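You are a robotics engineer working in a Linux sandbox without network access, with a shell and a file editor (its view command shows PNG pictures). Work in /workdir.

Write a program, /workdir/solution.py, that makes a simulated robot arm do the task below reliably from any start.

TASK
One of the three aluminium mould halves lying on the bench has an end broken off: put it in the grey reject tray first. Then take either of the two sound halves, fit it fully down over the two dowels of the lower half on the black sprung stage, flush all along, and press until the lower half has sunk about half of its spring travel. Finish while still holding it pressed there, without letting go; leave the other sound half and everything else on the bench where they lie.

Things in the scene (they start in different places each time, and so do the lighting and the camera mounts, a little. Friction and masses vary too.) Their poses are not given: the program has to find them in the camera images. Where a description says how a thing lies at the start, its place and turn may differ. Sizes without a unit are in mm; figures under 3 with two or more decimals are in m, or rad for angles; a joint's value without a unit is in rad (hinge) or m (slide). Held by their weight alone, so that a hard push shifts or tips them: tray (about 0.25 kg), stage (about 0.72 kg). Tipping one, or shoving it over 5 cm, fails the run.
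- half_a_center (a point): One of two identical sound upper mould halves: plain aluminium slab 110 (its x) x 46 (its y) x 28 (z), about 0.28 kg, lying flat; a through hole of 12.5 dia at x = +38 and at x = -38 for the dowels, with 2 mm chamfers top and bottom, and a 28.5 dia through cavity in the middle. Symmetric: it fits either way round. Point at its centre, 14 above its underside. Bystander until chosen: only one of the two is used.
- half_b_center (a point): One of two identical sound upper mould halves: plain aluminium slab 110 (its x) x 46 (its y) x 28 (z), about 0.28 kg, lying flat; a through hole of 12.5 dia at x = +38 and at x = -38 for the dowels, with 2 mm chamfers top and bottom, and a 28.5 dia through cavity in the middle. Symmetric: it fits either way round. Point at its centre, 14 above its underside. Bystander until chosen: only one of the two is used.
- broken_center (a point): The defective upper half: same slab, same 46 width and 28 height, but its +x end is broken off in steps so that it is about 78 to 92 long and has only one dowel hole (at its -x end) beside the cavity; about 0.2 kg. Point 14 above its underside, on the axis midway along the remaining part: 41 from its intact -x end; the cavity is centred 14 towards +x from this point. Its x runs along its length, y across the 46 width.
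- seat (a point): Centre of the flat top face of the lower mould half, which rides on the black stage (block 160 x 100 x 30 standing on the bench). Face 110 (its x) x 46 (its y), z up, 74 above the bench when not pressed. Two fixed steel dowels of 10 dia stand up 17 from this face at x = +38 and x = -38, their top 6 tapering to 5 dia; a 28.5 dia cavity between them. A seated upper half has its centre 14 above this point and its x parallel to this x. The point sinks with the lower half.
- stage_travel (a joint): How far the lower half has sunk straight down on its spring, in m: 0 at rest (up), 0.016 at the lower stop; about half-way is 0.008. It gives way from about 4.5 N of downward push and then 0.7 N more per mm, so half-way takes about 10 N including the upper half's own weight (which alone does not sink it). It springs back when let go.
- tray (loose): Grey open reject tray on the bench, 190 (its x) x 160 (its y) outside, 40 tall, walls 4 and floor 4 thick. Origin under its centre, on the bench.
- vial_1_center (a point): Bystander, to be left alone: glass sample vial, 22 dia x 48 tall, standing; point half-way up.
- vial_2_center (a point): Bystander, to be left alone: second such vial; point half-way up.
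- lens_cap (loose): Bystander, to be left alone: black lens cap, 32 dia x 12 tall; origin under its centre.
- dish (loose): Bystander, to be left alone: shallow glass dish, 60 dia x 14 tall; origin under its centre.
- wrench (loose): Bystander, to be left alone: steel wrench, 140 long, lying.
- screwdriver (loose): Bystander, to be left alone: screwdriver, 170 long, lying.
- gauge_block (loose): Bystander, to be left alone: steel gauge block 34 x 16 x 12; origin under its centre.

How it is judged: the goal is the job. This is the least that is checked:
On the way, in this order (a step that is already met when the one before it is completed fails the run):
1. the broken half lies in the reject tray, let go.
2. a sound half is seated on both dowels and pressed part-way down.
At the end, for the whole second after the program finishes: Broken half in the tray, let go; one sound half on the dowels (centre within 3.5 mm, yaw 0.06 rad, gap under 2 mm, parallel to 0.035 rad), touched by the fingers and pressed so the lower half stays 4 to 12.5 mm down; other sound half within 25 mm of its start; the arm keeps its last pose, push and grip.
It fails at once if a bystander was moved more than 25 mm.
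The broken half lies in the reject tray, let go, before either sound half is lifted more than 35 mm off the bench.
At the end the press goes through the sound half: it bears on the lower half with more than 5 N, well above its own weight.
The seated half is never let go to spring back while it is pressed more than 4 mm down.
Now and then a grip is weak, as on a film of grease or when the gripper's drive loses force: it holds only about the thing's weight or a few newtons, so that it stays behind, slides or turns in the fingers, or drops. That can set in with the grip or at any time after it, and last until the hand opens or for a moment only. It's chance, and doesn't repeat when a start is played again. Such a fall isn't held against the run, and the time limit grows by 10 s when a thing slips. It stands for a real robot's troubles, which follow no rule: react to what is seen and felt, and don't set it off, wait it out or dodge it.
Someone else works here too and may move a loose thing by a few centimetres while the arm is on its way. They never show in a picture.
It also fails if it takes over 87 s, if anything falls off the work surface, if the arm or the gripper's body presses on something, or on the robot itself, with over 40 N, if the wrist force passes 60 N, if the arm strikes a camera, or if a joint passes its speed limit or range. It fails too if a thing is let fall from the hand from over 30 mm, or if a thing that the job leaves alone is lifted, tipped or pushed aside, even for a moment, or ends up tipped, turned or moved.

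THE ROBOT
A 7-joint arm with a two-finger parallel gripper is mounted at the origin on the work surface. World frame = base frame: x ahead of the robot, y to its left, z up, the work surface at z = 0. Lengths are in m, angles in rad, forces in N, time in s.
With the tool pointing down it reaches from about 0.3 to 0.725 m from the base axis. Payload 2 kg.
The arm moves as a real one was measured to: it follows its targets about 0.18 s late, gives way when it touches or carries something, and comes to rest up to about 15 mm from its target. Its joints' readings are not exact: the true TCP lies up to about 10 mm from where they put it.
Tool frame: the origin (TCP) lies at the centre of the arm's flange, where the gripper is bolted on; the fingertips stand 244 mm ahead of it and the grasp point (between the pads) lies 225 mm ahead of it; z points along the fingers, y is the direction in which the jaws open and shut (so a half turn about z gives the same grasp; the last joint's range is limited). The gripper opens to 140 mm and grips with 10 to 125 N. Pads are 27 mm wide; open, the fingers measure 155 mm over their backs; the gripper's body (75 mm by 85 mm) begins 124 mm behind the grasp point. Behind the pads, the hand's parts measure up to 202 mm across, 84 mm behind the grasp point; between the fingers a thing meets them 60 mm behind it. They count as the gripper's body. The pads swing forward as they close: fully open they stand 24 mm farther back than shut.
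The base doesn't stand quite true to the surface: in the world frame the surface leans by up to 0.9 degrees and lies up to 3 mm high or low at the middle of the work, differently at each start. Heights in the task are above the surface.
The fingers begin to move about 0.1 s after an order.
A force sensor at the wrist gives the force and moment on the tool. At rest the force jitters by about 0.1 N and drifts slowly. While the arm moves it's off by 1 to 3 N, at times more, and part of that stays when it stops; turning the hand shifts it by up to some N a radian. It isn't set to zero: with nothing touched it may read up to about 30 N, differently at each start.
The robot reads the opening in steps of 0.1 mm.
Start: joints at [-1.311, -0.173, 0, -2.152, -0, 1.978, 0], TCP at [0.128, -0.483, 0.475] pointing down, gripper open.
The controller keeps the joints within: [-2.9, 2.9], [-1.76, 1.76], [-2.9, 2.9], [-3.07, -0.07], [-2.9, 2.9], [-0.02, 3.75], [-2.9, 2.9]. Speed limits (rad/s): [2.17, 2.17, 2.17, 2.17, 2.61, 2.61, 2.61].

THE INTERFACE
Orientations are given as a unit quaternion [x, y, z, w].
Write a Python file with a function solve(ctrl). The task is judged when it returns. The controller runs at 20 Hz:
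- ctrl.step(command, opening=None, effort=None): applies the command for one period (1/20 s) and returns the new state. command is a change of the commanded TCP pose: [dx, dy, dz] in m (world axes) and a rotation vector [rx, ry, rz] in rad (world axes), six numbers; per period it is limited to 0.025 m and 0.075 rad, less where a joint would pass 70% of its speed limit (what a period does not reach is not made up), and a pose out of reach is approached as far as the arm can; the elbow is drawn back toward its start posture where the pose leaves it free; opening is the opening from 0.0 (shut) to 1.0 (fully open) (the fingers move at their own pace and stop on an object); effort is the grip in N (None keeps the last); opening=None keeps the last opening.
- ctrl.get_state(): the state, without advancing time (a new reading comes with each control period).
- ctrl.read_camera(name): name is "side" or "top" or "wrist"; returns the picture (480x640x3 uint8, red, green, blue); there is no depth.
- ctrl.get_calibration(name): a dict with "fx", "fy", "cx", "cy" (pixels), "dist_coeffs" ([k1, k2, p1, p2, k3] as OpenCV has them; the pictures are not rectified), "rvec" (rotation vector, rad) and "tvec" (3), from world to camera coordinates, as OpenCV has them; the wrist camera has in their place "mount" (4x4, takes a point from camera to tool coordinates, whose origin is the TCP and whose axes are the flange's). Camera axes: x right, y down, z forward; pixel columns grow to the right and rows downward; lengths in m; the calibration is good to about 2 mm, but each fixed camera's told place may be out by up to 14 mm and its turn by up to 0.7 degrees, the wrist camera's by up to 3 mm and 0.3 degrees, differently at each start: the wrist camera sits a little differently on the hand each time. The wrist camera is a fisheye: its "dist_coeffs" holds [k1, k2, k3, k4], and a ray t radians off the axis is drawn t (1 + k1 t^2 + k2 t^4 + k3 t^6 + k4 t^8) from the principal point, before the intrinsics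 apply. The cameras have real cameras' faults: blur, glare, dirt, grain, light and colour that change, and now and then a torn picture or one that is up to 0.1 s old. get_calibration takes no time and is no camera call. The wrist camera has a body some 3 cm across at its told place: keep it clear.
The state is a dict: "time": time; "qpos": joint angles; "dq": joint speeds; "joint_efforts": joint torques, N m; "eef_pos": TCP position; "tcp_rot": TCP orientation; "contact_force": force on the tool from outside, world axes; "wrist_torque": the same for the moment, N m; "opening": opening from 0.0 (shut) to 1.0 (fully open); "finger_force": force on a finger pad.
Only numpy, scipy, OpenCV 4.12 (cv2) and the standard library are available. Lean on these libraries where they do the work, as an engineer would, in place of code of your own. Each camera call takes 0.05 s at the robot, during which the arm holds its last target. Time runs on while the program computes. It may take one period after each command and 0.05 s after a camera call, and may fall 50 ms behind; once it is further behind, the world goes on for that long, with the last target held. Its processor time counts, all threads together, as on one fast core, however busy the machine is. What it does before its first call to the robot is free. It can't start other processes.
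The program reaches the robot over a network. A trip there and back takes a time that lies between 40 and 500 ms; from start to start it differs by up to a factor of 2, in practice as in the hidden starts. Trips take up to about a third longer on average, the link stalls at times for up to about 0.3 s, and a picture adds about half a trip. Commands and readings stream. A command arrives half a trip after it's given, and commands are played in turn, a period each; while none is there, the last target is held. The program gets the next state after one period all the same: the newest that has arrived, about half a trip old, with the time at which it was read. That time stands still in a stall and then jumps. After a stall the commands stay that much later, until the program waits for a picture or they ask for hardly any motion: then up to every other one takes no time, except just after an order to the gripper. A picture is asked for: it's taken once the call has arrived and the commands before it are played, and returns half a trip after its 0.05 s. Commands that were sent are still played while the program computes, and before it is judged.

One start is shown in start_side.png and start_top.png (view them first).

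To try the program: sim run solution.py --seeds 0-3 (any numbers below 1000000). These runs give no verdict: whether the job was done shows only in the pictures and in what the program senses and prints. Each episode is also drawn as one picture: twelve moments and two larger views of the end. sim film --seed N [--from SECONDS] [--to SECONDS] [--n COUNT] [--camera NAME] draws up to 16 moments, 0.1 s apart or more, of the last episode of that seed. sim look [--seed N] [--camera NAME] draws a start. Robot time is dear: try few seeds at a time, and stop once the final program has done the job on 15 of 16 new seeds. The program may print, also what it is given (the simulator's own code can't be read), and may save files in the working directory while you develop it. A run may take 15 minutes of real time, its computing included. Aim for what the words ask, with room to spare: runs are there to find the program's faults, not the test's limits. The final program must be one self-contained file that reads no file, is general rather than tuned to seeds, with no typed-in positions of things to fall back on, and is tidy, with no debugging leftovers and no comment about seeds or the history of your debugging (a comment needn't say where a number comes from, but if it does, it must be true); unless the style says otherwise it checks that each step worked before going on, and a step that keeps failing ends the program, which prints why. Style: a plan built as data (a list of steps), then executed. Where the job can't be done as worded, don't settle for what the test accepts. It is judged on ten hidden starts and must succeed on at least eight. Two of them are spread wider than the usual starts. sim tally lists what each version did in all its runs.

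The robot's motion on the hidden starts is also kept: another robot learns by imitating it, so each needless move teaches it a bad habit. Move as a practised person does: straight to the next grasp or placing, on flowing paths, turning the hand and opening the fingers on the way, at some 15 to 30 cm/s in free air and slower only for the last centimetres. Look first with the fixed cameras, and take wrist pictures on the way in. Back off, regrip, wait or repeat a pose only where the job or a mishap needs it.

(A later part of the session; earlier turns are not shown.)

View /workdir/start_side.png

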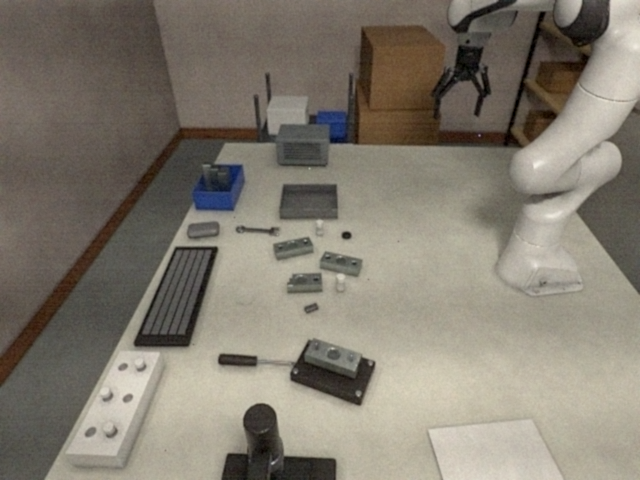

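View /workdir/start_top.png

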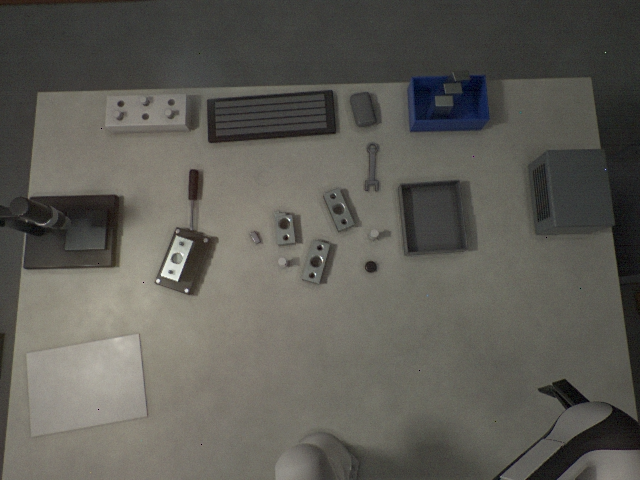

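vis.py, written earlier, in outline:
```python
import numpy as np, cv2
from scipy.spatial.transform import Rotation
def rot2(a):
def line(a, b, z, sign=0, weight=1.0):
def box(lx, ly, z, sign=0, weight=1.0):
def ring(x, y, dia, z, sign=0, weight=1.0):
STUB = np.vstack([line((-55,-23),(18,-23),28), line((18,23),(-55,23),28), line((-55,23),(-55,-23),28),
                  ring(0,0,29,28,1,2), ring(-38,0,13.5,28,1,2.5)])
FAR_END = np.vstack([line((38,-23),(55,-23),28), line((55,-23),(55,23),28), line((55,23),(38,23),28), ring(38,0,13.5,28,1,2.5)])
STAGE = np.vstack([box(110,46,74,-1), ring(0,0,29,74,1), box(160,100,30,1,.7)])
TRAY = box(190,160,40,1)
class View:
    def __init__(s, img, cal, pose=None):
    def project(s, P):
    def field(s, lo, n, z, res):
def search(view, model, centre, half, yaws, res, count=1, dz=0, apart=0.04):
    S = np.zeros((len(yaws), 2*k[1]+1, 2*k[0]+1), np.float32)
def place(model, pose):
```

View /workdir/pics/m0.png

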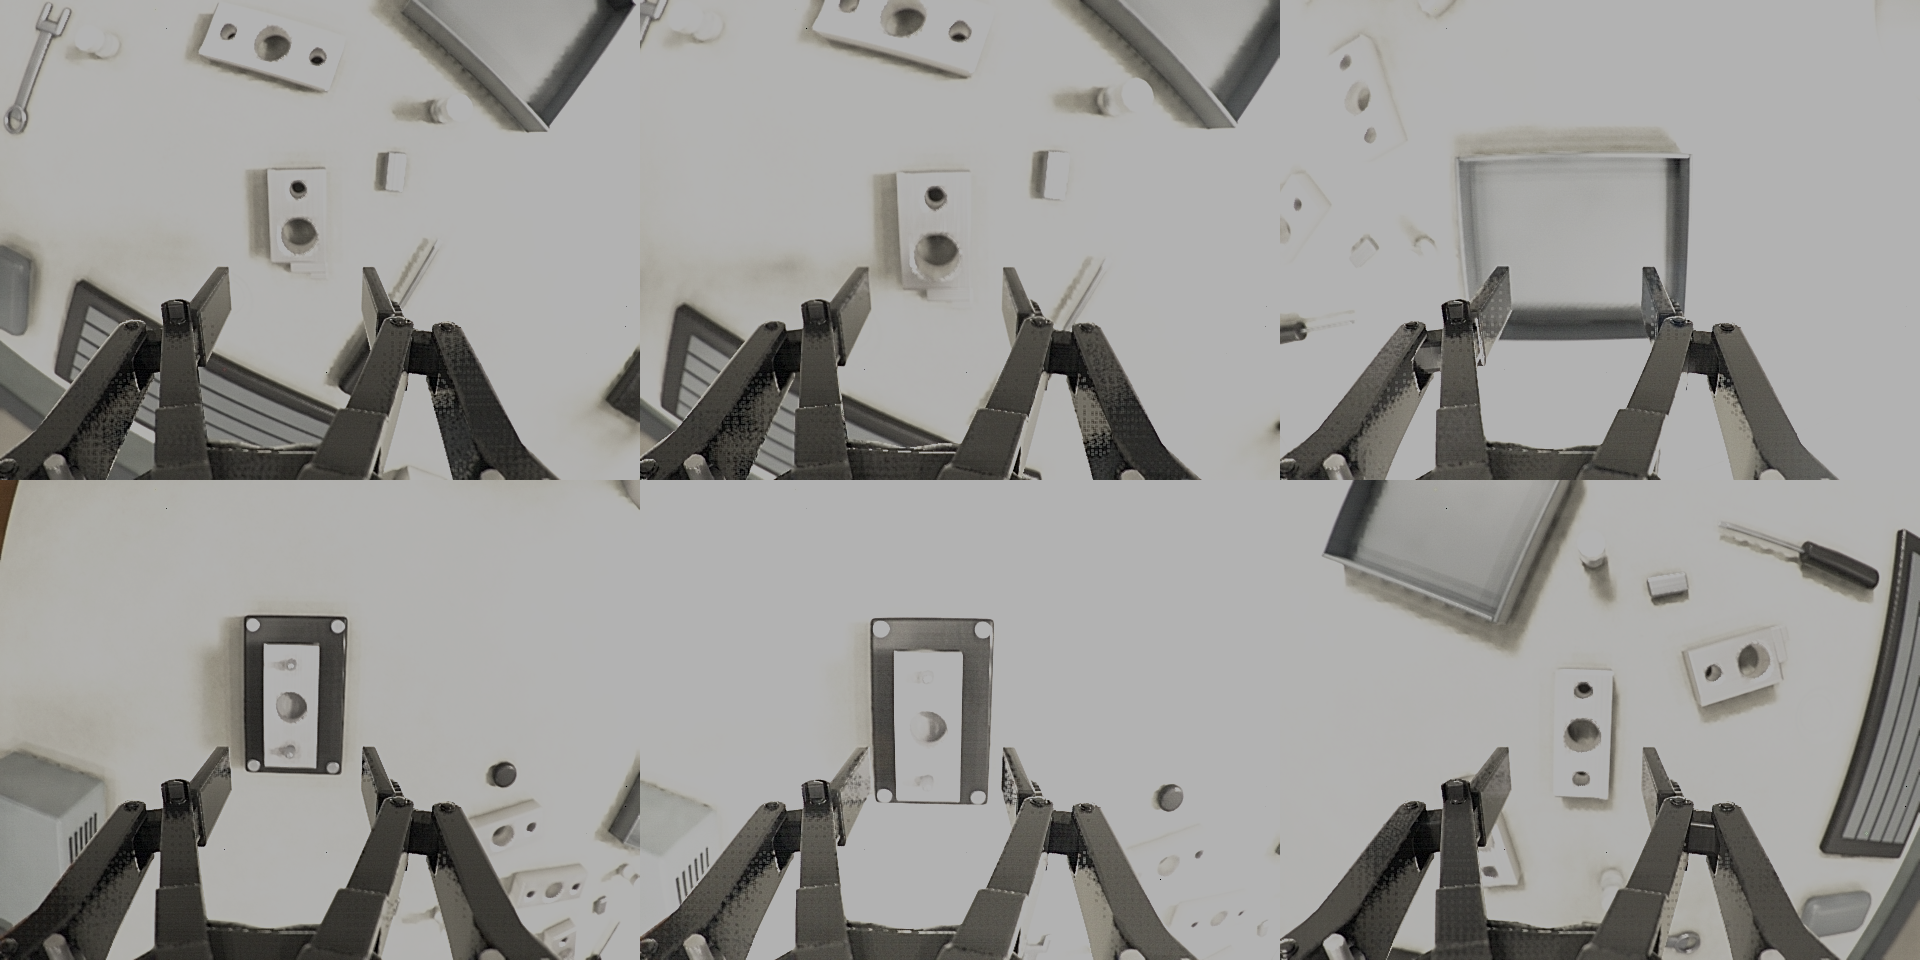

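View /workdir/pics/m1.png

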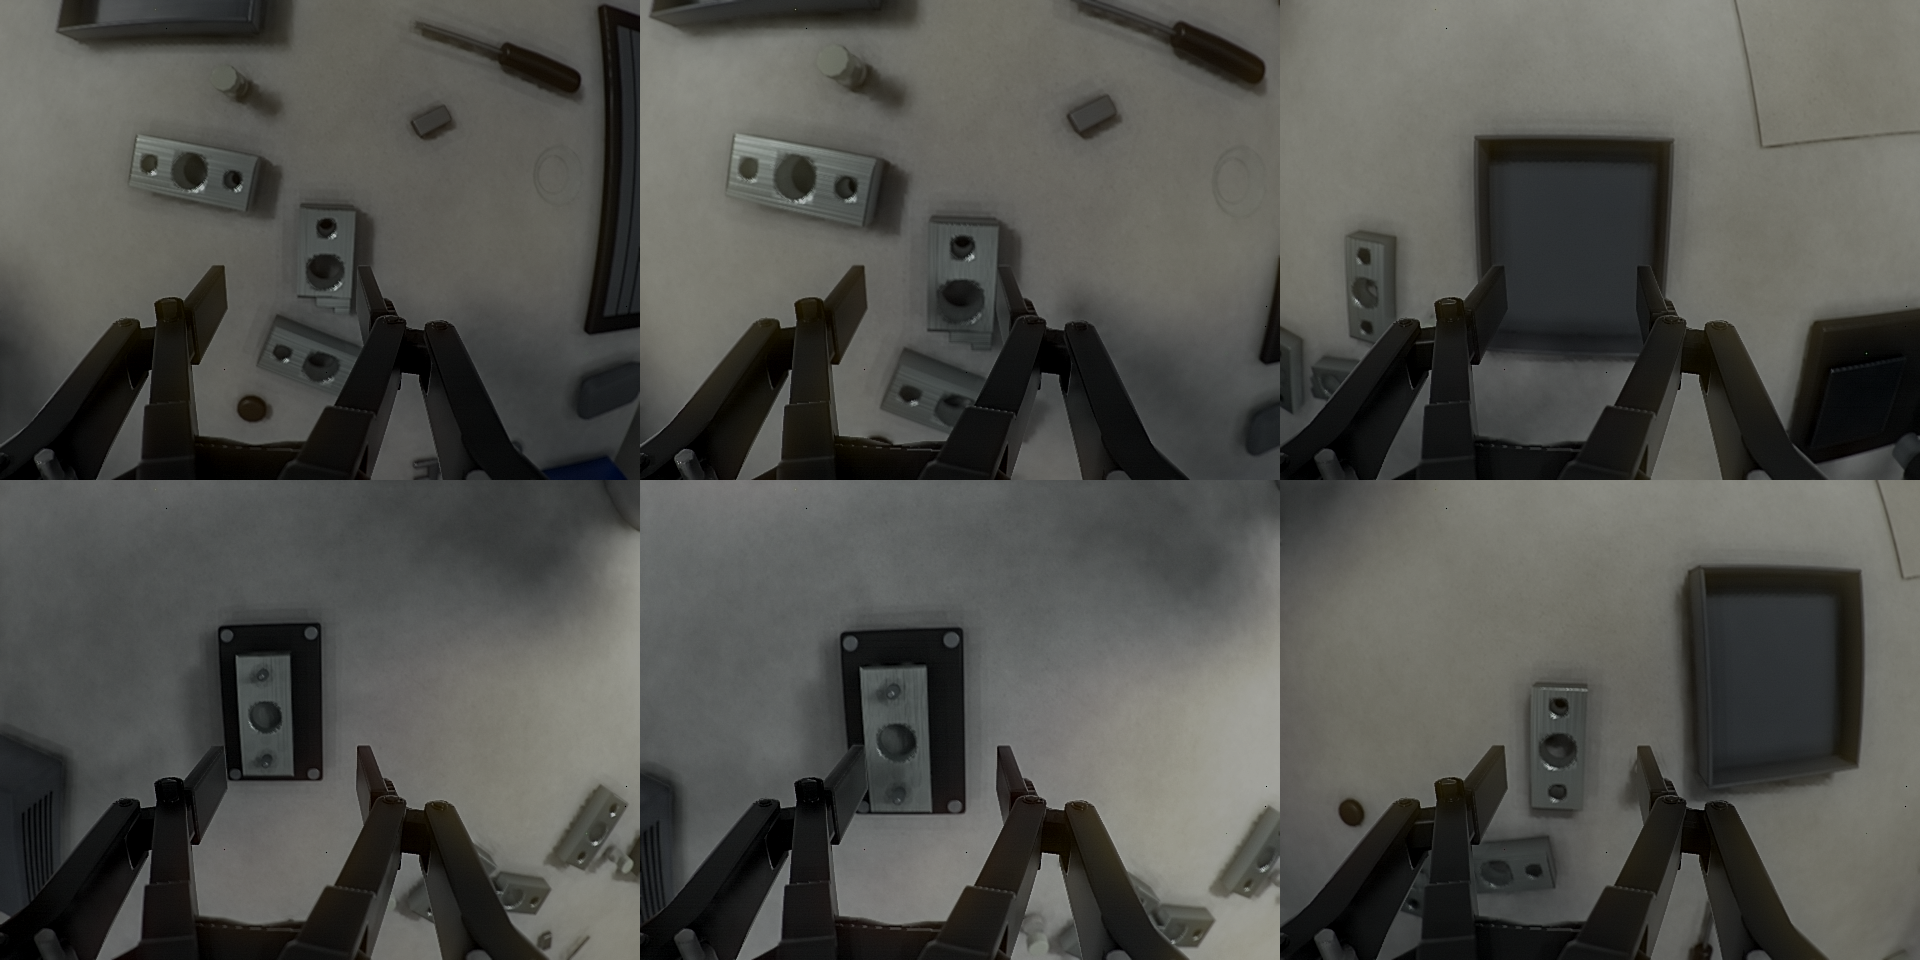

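```bash
cd /workdir; cat > t3.py <<'E'
import pickle,sys
from vis import *
rows=[]
for k,f in enumerate(['d/p_5498.pkl','d/p_5499.pkl']):
    d=pickle.load(open(f,'rb'))
    r=[]
    for i in (2,7,10):
        im=d['pics'][i][1][130:370,210:380,::-1].astype('f'); im=np.clip(im*230/np.percentile(im,99),0,255).astype('uint8')
        r.append(cv2.resize(im,None,fx=3.5,fy=3.5,interpolation=cv2.INTER_CUBIC))
    rows.append(np.hstack(r))
cv2.imwrite('pics/m0.png',np.vstack(rows))
E
python3 t3.py
```

View /workdir/pics/m0.png

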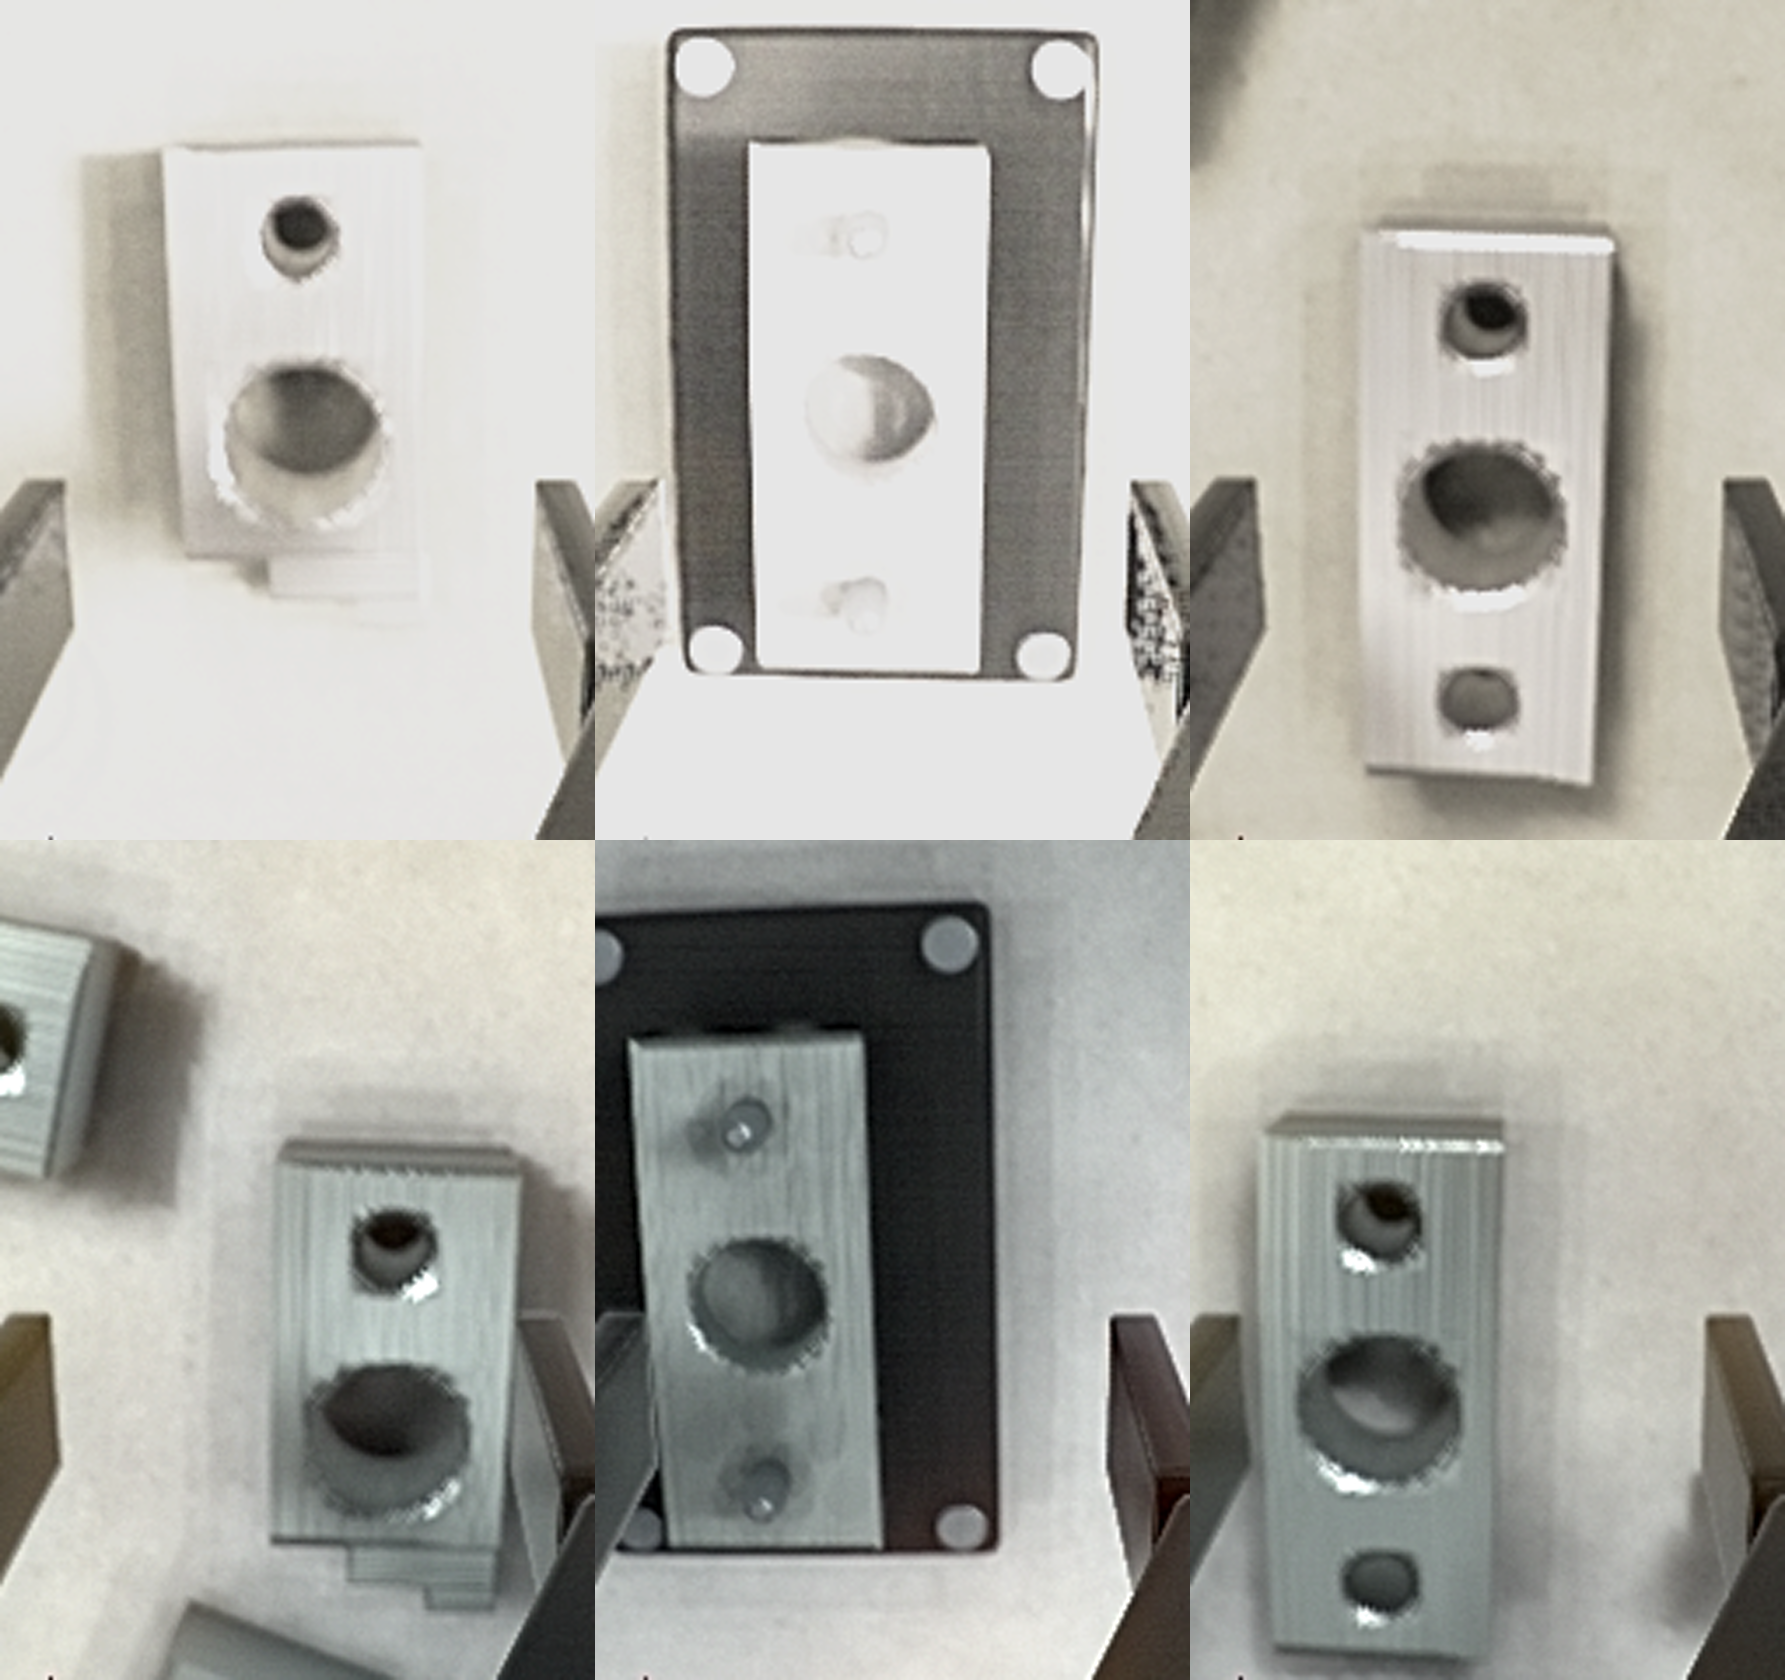

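```bash
cd /workdir; cat > vis2.py <<'E'
from vis import *
import vis
from scipy.optimize import least_squares
def frame(xyz, yaw=0.0):
    T=np.eye(4); T[:2,:2]=rot2(yaw); T[:3,3]=xyz; return T
def nudge(T, d):
    N=T.copy(); N[:3,:3]=cv2.Rodrigues(np.asarray(d[3:],float))[0]@T[:3,:3]; N[:3,3]+=d[:3]; return N
def apply(T,P): return P@T[:3,:3].T+T[:3,3]
def pose_of(s):
    T=np.eye(4); T[:3,:3]=Rotation.from_quat(s['tcp_rot']).as_matrix(); T[:3,3]=s['eef_pos']; return T
def fit(view, model, T0, sigma, dbg=None):
    img=cv2.GaussianBlur(np.exp(view.gray),(0,0),0.7)
    d=np.zeros(6); P=model[:,:3]; N=np.c_[model[:,3:5],np.zeros(len(P))]
    for reach in (5,4,3,2,2):
        T=nudge(T0,d); uv=view.project(apply(T,P))
        t=view.project(apply(T,P+1e-3*np.cross([0,0,1],N)))-uv
        t/=np.linalg.norm(t,axis=1,keepdims=True)
        n=np.c_[-t[:,1],t[:,0]]
        n*=np.sign(((view.project(apply(T,P+1e-3*N))-uv)*n).sum(1))[:,None]
        s=np.arange(-reach-.75,reach+.76,.25)
        prof=sum(cv2.remap(img,(uv[:,None]+k*t[:,None]+s[None,:,None]*n[:,None]).astype('f'),None,cv2.INTER_CUBIC,borderMode=cv2.BORDER_REPLICATE) for k in (-1,0,1))
        g=(prof[:,6:]-prof[:,:-6])/prof.mean(1,keepdims=True); s=s[3:-3]
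        g=np.where(model[:,5:6]==0,abs(g),g*model[:,5:6])
        peak=(g[:,1:-1]>=g[:,2:])&(g[:,1:-1]>=g[:,:-2])
        gp=np.where(peak,g[:,1:-1],0).clip(0); s=s[1:-1]
        k=(gp*np.exp(-.5*(s/reach)**2)).argmax(1); st=gp[np.arange(len(k)),k]
        w=model[:,6]*st**2/(st**2+.05**2); tgt=uv+s[k][:,None]*n
        res=lambda d:((view.project(apply(nudge(T0,d),P))-tgt)*n).sum(1)
        r=res(d); J=np.stack([(res(d+e)-r)/1e-5 for e in np.eye(6)*1e-5],1)
        step=np.zeros(6)
        for _ in range(4):
            W=w/(1+((r+J@step)/(.3*reach))**2)/1.5**2
            H=J.T@(W[:,None]*J)+np.diag(1/np.square(sigma))
            step=-np.linalg.solve(H,J.T@(W*r)+d/np.square(sigma))
        d=d+step
    r=res(d)
    if dbg is not None: dbg.update(r=r,w=w,tgt=tgt,uv=view.project(apply(nudge(T0,d),P)),sd=np.sqrt(np.diag(np.linalg.inv(H))))
    return nudge(T0,d), float((w*(abs(r)<1)).sum()/model[:,6].sum())
def draw(im,dbg,z=4,size=110):
    c=dbg['uv'].mean(0).astype(int).clip(size,[640-size,480-size]); o=c-size
    im=im[o[1]:o[1]+2*size,o[0]:o[0]+2*size,::-1].astype('f'); im=np.clip(im*230/np.percentile(im,99),0,255).astype('uint8')
    im=cv2.resize(im,None,fx=z,fy=z,interpolation=cv2.INTER_CUBIC)
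    for p,q,w in zip(dbg['uv'],dbg['tgt'],dbg['w']):
        cv2.circle(im,tuple(((p-o+.5)*z).astype(int).tolist()),1,(0,0,255),-1)
        if w>.3: cv2.circle(im,tuple(((q-o+.5)*z).astype(int).tolist()),1,(0,200,0),-1)
    return im
E
cat > t4.py <<'E'
import pickle,sys,time
from vis2 import *
np.set_printoptions(precision=1,suppress=True,linewidth=200)
SOUND=np.vstack([box(110,46,27),ring(0,0,30,27,1),ring(38,0,14,27,1),ring(-38,0,14,27,1)])
BR=np.vstack([line((-55,-23),(18,-23),27), line((18,23),(-55,23),27), line((-55,23),(-55,-23),27),ring(0,0,30,27,1),ring(-38,0,14,27,1)])
ST=np.vstack([box(110,46,73,-1), ring(0,0,30,73,1,.5), box(160,100,29,1)])
out=[]
for k,f in enumerate(['d/p_5498.pkl','d/p_5499.pkl']):
    d=pickle.load(open(f,'rb')); st,tr,hs=d['scene']
    for j,(tag,im,a,b) in enumerate(d['pics']):
        v=View(im,d['cal']['wrist'],pose_of(b)); t=time.time()
        P,M,F={'broken':(hs[0][0],STUB,BR),'sound':(hs[1][0],np.vstack([STUB,FAR_END]),SOUND),'stage':(st[0],STAGE,ST),'tray':(tr[0],TRAY,TRAY)}[tag]
        p,sc=search(v,M,P[:2],.06,P[3]+np.arange(-.3,.31,.06),.003)[0]
        t1=time.time();dbg={}
        T,q=fit(v,F,frame(p[:3],p[3]),np.array([.02,.02,.01,.01,.01,.1]),dbg)
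        print(tag,'%.2f %.2f'%(sc,q),T[:3,3]*1e3,'yaw %.3f'%np.arctan2(T[1,0],T[0,0]),T[:2,2]*1e3,dbg['sd']*1e3,'%.3f %.3f'%(t1-t,time.time()-t1))
        if j in (2,7,10): out.append(draw(im,dbg,3))
        if j==7:
            # screws
            X,Y=np.meshgrid(np.arange(-90,90,.2),np.arange(-60,60,.2))
            uv=v.project(apply(T,np.dstack([X,Y,X*0+31])/1e3)).astype('f')
            g=cv2.remap(np.exp(v.gray),uv,None,cv2.INTER_CUBIC)
            for sx in(-1,1):
              for sy in(-1,1):
                m=np.hypot(X-70*sx,Y-40*sy)<8.5; m&=g>(np.percentile(g[m],10)+np.percentile(g[m],90))/2
                print('   screw',X[m].mean(),Y[m].mean(),2*np.sqrt(m.sum()*.04/np.pi))
cv2.imwrite('pics/m0.png',np.vstack([np.hstack(out[:3]),np.hstack(out[3:])]))
E
OMP_NUM_THREADS=1 python3 t4.py
```

View /workdir/pics/m0.png

```text
broken 0.72 0.36 [728.1  98.1  -2.4] yaw 0.580 [-0.  -0.1] [ 0.8  0.5  3.9 10.  10.   9.9] 0.013 0.007
broken 0.77 0.65 [718.4  95.8   6.3] yaw 0.555 [0.6 1.8] [0.5 0.3 2.1 9.9 9.9 9. ] 0.008 0.006
broken 0.74 0.55 [717.   98.3   7.6] yaw 0.565 [0.2 1.7] [0.5 0.3 1.6 9.9 9.9 7.3] 0.008 0.006
tray 0.35 0.24 [430.2 152.7  -8.9] yaw 1.481 [-3.1 -1.2] [0.6 0.8 1.8 9.8 9.3 5.8] 0.023 0.010
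tray 0.41 0.42 [429.5 146.7  10.9] yaw 1.429 [-2.4 -1.8] [0.4 0.4 0.9 9.1 7.9 4. ] 0.014 0.010
stage 0.92 0.70 [ 409.3 -410.8   -2.5] yaw 0.181 [12.8 26.2] [0.3 0.2 0.8 4.4 4.8 3. ] 0.020 0.012
stage 0.95 0.77 [ 409.3 -399.7   -1.8] yaw 0.203 [13.4 -4.9] [0.3 0.2 0.7 4.3 4.5 2.4] 0.020 0.011
stage 0.92 0.74 [ 411.3 -397.5   -4. ] yaw 0.207 [  1.  -12.9] [0.2 0.2 0.5 3.8 4.2 2.1] 0.019 0.011
   screw -70.80609083748989 -40.878130742976886 13.928057188131065
   screw -70.86042622066334 41.57577555975326 13.740304206724462
   screw 72.42803904170594 -40.486305826678226 13.122229842141289
   screw 71.84131594546761 41.484232365146674 13.108638714887887
sound 0.77 0.60 [595.7   1.9   8.5] yaw 1.764 [-0.7 -2. ] [0.3 0.5 1.5 9.5 9.9 4.9] 0.011 0.009
sound 0.73 0.64 [591.8  -5.7   8.8] yaw 1.794 [-0.3 -2. ] [0.3 0.5 1.4 9.5 9.9 5. ] 0.010 0.008
sound 0.71 0.68 [591.3  -3.2   7.1] yaw 1.796 [ 0.9 -5.6] [0.3 0.4 0.9 8.7 9.7 3.8] 0.010 0.008
sound 0.69 0.63 [591.5  -2.5   7.6] yaw 1.798 [ 0.4 -3.4] [0.3 0.5 1.  9.  9.8 3.9] 0.010 0.008
broken 0.74 0.56 [580.    5.8  13.5] yaw -1.554 [0.2 2.2] [ 0.4  0.6  2.3  9.9 10.   8.7] 0.009 0.007
broken 0.74 0.57 [575.7  -4.5   4.4] yaw -1.564 [-0.6 -1.5] [ 0.4  0.7  2.3  9.8 10.   8.5] 0.008 0.007
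broken 0.69 0.64 [575.5  -2.3   2.9] yaw -1.558 [-0.6 -2.8] [0.3 0.5 1.3 9.5 9.9 6.2] 0.009 0.007
tray 0.79 0.74 [421.3 296.8   5.4] yaw -0.013 [-16.8  -3.5] [0.2 0.2 0.4 7.9 5.  2. ] 0.016 0.010
tray 0.80 0.71 [424.7 290.9   4.6] yaw -0.045 [-9.8 -1. ] [0.2 0.2 0.4 8.3 4.9 2.1] 0.015 0.010
stage 0.91 0.80 [ 416.6 -375.8    2.2] yaw 0.317 [24.6 12.6] [0.3 0.2 0.7 4.3 5.  2.7] 0.020 0.011
stage 0.94 0.90 [ 416.5 -369.     1.5] yaw 0.311 [22.4 13.2] [0.3 0.2 0.6 4.1 4.7 2.4] 0.021 0.012
stage 0.86 0.80 [ 418.  -366.7    2.1] yaw 0.312 [18.8 19.2] [0.2 0.2 0.5 3.7 3.9 2.3] 0.021 0.012
   screw -70.54122777591385 -40.82509225092224 12.321569839684424
   screw -70.66832950443032 40.45086970791084 12.457224237859798
   screw 70.3138447146889 -41.029092609915544 14.757197963417791
   screw 71.5826227390204 40.664664082688766 12.55698949669078
sound 0.74 0.70 [461.7  89.1   0.8] yaw 2.952 [ 7.  -0.7] [0.5 0.3 1.4 9.9 9.1 4.6] 0.011 0.009
sound 0.70 0.71 [462.6  80.5   3.1] yaw 2.971 [8.2 0.5] [0.6 0.4 1.5 9.9 9.2 4.7] 0.011 0.009
sound 0.68 0.57 [462.8  81.9   1.9] yaw 2.959 [7.9 1. ] [0.5 0.4 1.1 9.7 8.8 4.4] 0.010 0.009
sound 0.68 0.58 [462.9  82.    1.6] yaw 2.959 [7.8 1.8] [0.5 0.4 1.1 9.6 8.8 4.4] 0.011 0.008
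```

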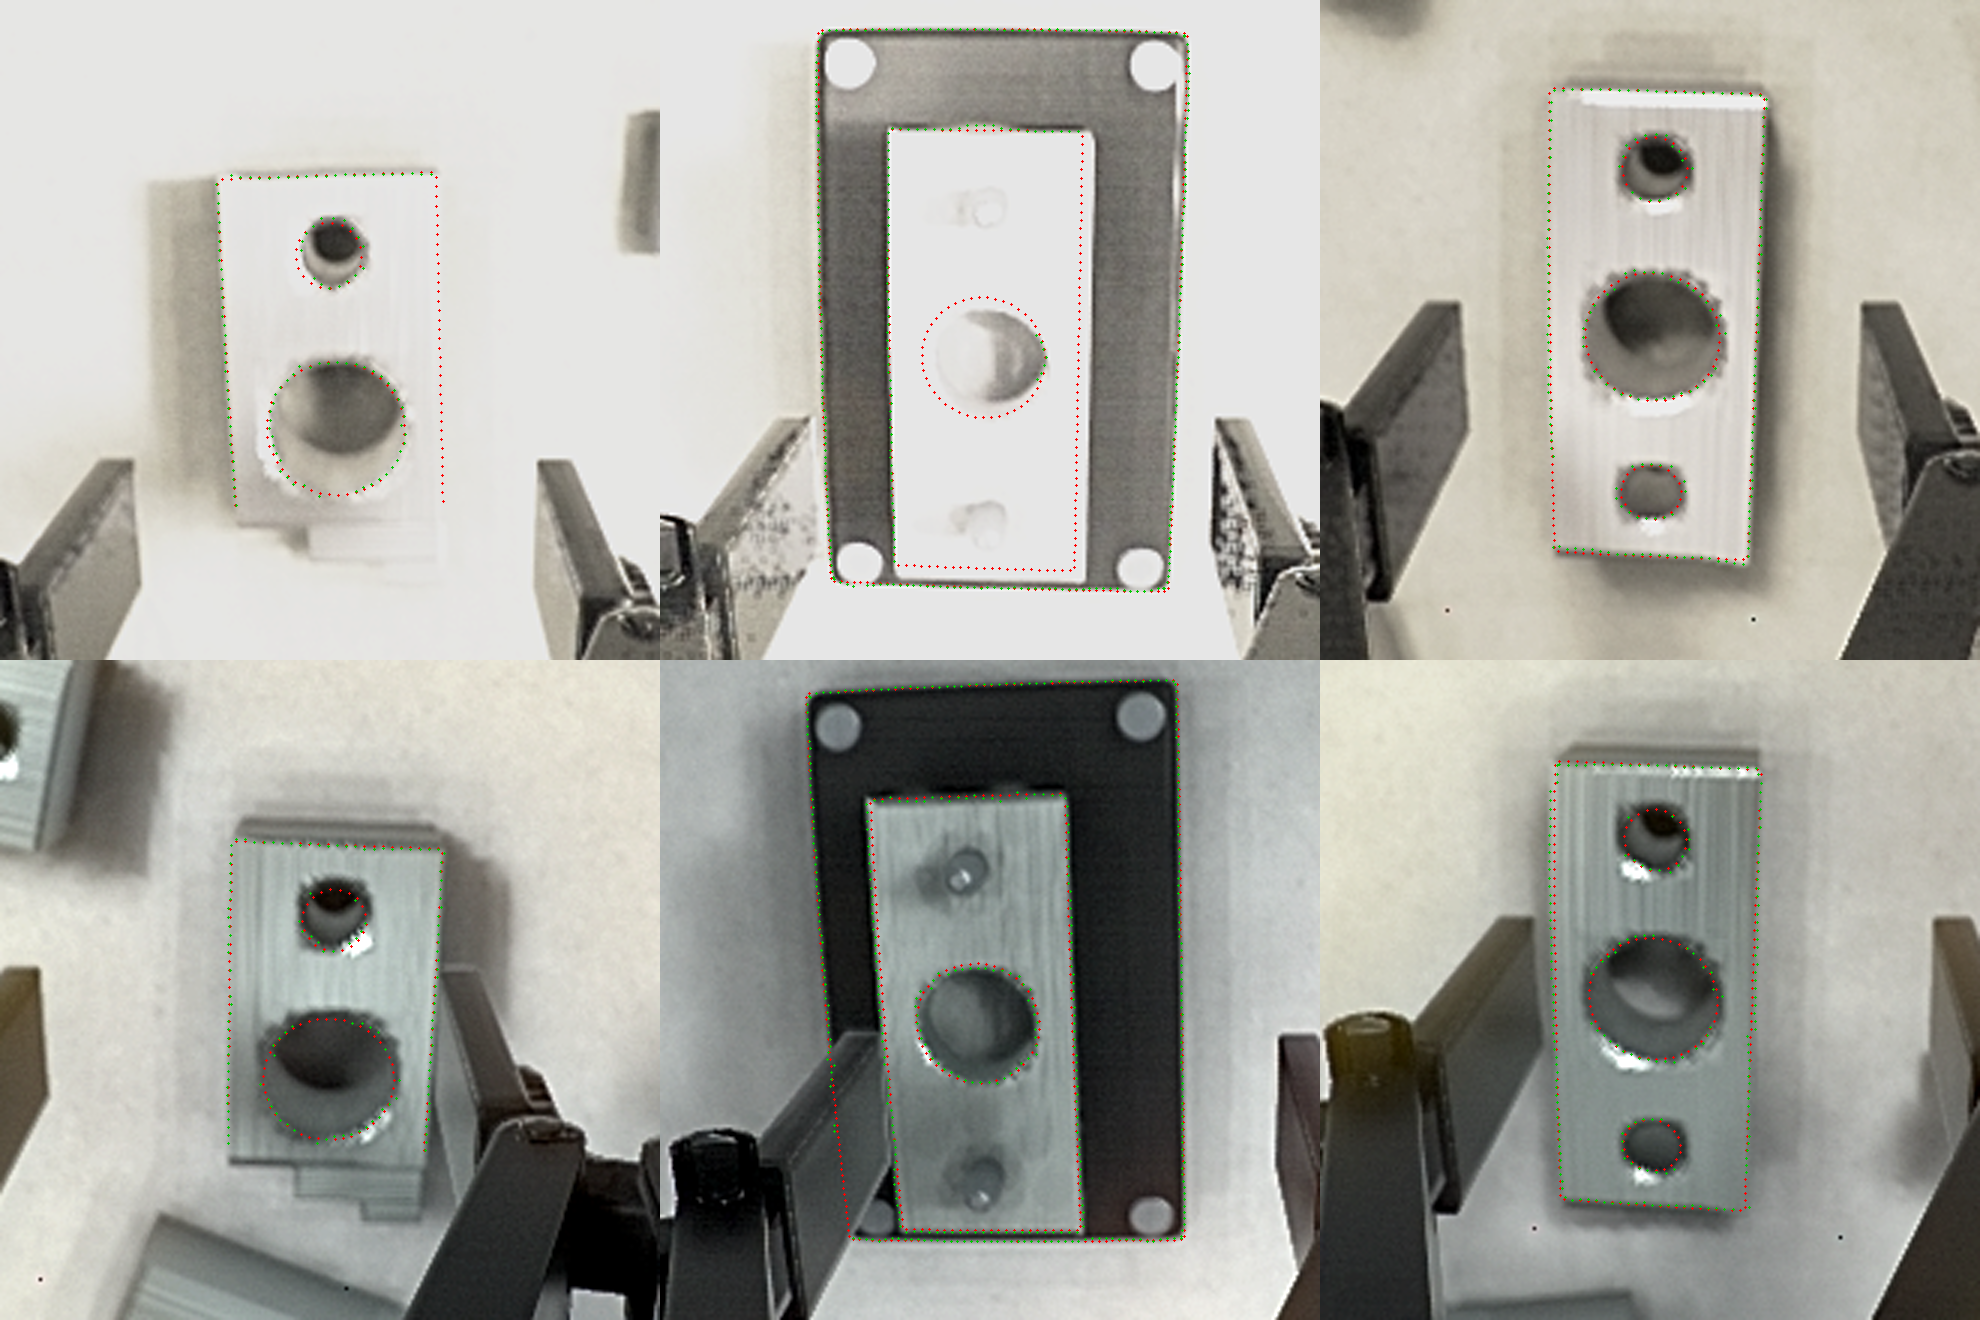

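```bash
cd /workdir; cat > t5.py <<'E'
import pickle,sys,time
from vis2 import *
np.set_printoptions(precision=3,suppress=True,linewidth=200)
for k,f in enumerate(['d/p_5498.pkl','d/p_5499.pkl']):
    d=pickle.load(open(f,'rb'))
    for tag,im,a,b in d['pics']: print(tag,b['time'],b['qpos'],b['joint_efforts'],b['eef_pos'])
    print(d['cal']['wrist']['mount'][:3,3])
    # image-only motion between the two still pictures
    for i,j in ((1,2),(6,7),(9,10),(10,11)):
        A,B=d['pics'][i],d['pics'][j]
        va,vb=[View(p[1],d['cal']['wrist'],pose_of(p[3])) for p in (A,B)]
        print(A[0],'cam',(-vb.R.T@vb.t+va.R.T@va.t)*1e3, Rotation.from_matrix(vb.R.T@va.R).as_rotvec()*1e3)
E
python3 t5.py
```

```text
broken 4.8417 [-0.087  0.592  0.315 -1.358 -0.177  1.928 -0.289] [ -0.416 -46.947   4.313  24.488   0.469   2.062  -0.52 ] [0.71  0.104 0.389]
broken 5.9167 [-0.018  0.602  0.226 -1.328 -0.151  1.919 -0.317] [  0.227 -48.043   3.247  24.661   1.706   2.196  -0.519] [0.715 0.104 0.388]
broken 7.7417 [ 0.061  0.682  0.115 -1.366 -0.095  2.034 -0.345] [  0.24  -51.392   1.752  22.917   1.681   2.929  -0.534] [0.721 0.105 0.318]
tray 10.1083 [ 0.215 -0.216  0.159 -2.414  0.018  2.176 -1.034] [ -0.173 -22.747  -2.375  21.614   1.602   2.994  -0.504] [0.426 0.168 0.391]
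tray 11.2167 [ 0.247 -0.237  0.128 -2.44   0.019  2.187 -1.051] [  0.768 -22.892  -1.842  20.81    1.07    2.873  -0.451] [0.419 0.166 0.39 ]
stage 14.2667 [-0.435  0.012 -0.314 -2.005 -0.01   2.029 -0.981] [ -0.443 -29.942   0.722  24.376   1.662   2.069   0.526] [ 0.408 -0.38   0.451]
stage 15.35 [-0.507  0.021 -0.241 -1.992 -0.008  2.023 -0.974] [ -1.261 -30.384  -0.112  24.649   1.506   2.106   0.526] [ 0.411 -0.381  0.452]
stage 17.1917 [-0.607  0.114 -0.143 -2.051 -0.     2.153 -0.974] [ -1.315 -34.179  -0.309  21.958   1.411   2.955   0.425] [ 0.417 -0.387  0.383]
sound 20.1833 [-0.182  0.15   0.199 -1.992 -0.014  2.14   1.316] [ -0.857 -34.364  -1.004  23.981  -0.344   2.54    0.454] [0.584 0.006 0.39 ]
sound 21.2917 [-0.14   0.156  0.154 -1.983 -0.015  2.14   1.335] [  0.357 -34.549  -0.17   24.036   0.144   2.475   0.482] [0.587 0.005 0.389]
sound 23.2667 [-0.078  0.273  0.09  -2.01  -0.015  2.269  1.335] [  0.341 -38.617  -0.073  21.162   0.153   3.053   0.446] [0.596 0.005 0.319]
sound 29.575 [-0.011  0.273  0.021 -2.01  -0.015  2.271  1.336] [  0.286 -38.911  -0.594  21.199   1.16    3.015   0.306] [0.596 0.005 0.318]
[-0.079 -0.014  0.021]
broken cam [  6.438   1.03  -69.866] [ 0.61  13.375  1.149]
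stage cam [  6.007  -4.825 -67.055] [12.452 18.937 -4.532]
sound cam [  8.751   0.059 -70.333] [ 1.334 15.968 -1.541]
sound cam [ 0.152 -0.226 -1.93 ] [-18.53   -1.009   0.701]
broken 4.25 [-0.474  0.068  0.527 -2.107 -0.027  2.167  1.59 ] [  0.259 -27.394   0.078  23.872  -0.344   2.613   0.514] [0.553 0.026 0.39 ]
broken 5.5083 [-0.344  0.073  0.395 -2.099 -0.028  2.167  1.593] [  0.635 -29.389   0.175  23.956   0.285   2.58    0.416] [0.555 0.025 0.389]
broken 7.475 [-0.176  0.193  0.226 -2.132 -0.045  2.305  1.602] [  0.648 -34.735   0.689  21.001   0.38    3.097   0.425] [0.563 0.025 0.319]
tray 10.4333 [ 0.341 -0.053  0.297 -2.231  0.001  2.167  0.672] [ -0.148 -26.473  -2.115  21.256   1.294   3.023  -0.5  ] [0.413 0.307 0.393]
tray 11.7417 [ 0.407 -0.053  0.229 -2.231  0.001  2.167  0.656] [  0.803 -27.013  -1.089  21.272   1.083   3.03   -0.486] [0.414 0.306 0.393]
stage 15.4167 [-0.211 -0.113 -0.458 -2.137 -0.073  2.048 -0.927] [ -0.248 -23.956   2.35   24.37    1.66    2.091  -0.501] [ 0.402 -0.329  0.451]
stage 16.725 [-0.325 -0.105 -0.346 -2.132 -0.06   2.045 -0.938] [ -0.744 -25.034   1.452  24.484   1.66    2.121  -0.533] [ 0.404 -0.329  0.452]
stage 18.7083 [-0.471  0.    -0.21  -2.195 -0.03   2.183 -0.96 ] [ -0.767 -29.733   0.538  21.735   1.597   2.944  -0.531] [ 0.41  -0.334  0.384]
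sound 21.85 [-0.129 -0.261  0.351 -2.451  0.093  2.197  0.271] [ -0.024 -18.616  -3.573  23.593   1.09    3.017   0.497] [0.437 0.102 0.39 ]
sound 23.1833 [-0.05  -0.252  0.275 -2.449  0.093  2.198  0.292] [  0.8   -19.383  -2.768  23.414  -0.125   3.031   0.525] [0.437 0.103 0.39 ]
sound 25.15 [ 0.058 -0.101  0.175 -2.497  0.049  2.385  0.328] [  0.788 -24.149  -1.314  19.816  -0.43    2.989   0.528] [0.446 0.106 0.321]
sound 31.65 [ 0.2   -0.101  0.033 -2.497  0.026  2.387  0.352] [  0.827 -24.376  -0.972  19.614  -0.445   2.852   0.371] [0.446 0.106 0.322]
[-0.079 -0.014  0.021]
broken cam [  7.628   0.234 -69.899] [ 3.494 15.29   1.194]
stage cam [  6.122  -4.961 -66.736] [ 9.634 23.062  0.023]
sound cam [  8.407   2.333 -68.558] [ 7.212  8.394 -1.814]
sound cam [0.369 0.879 0.572] [-1.435 -3.692 -5.504]
```

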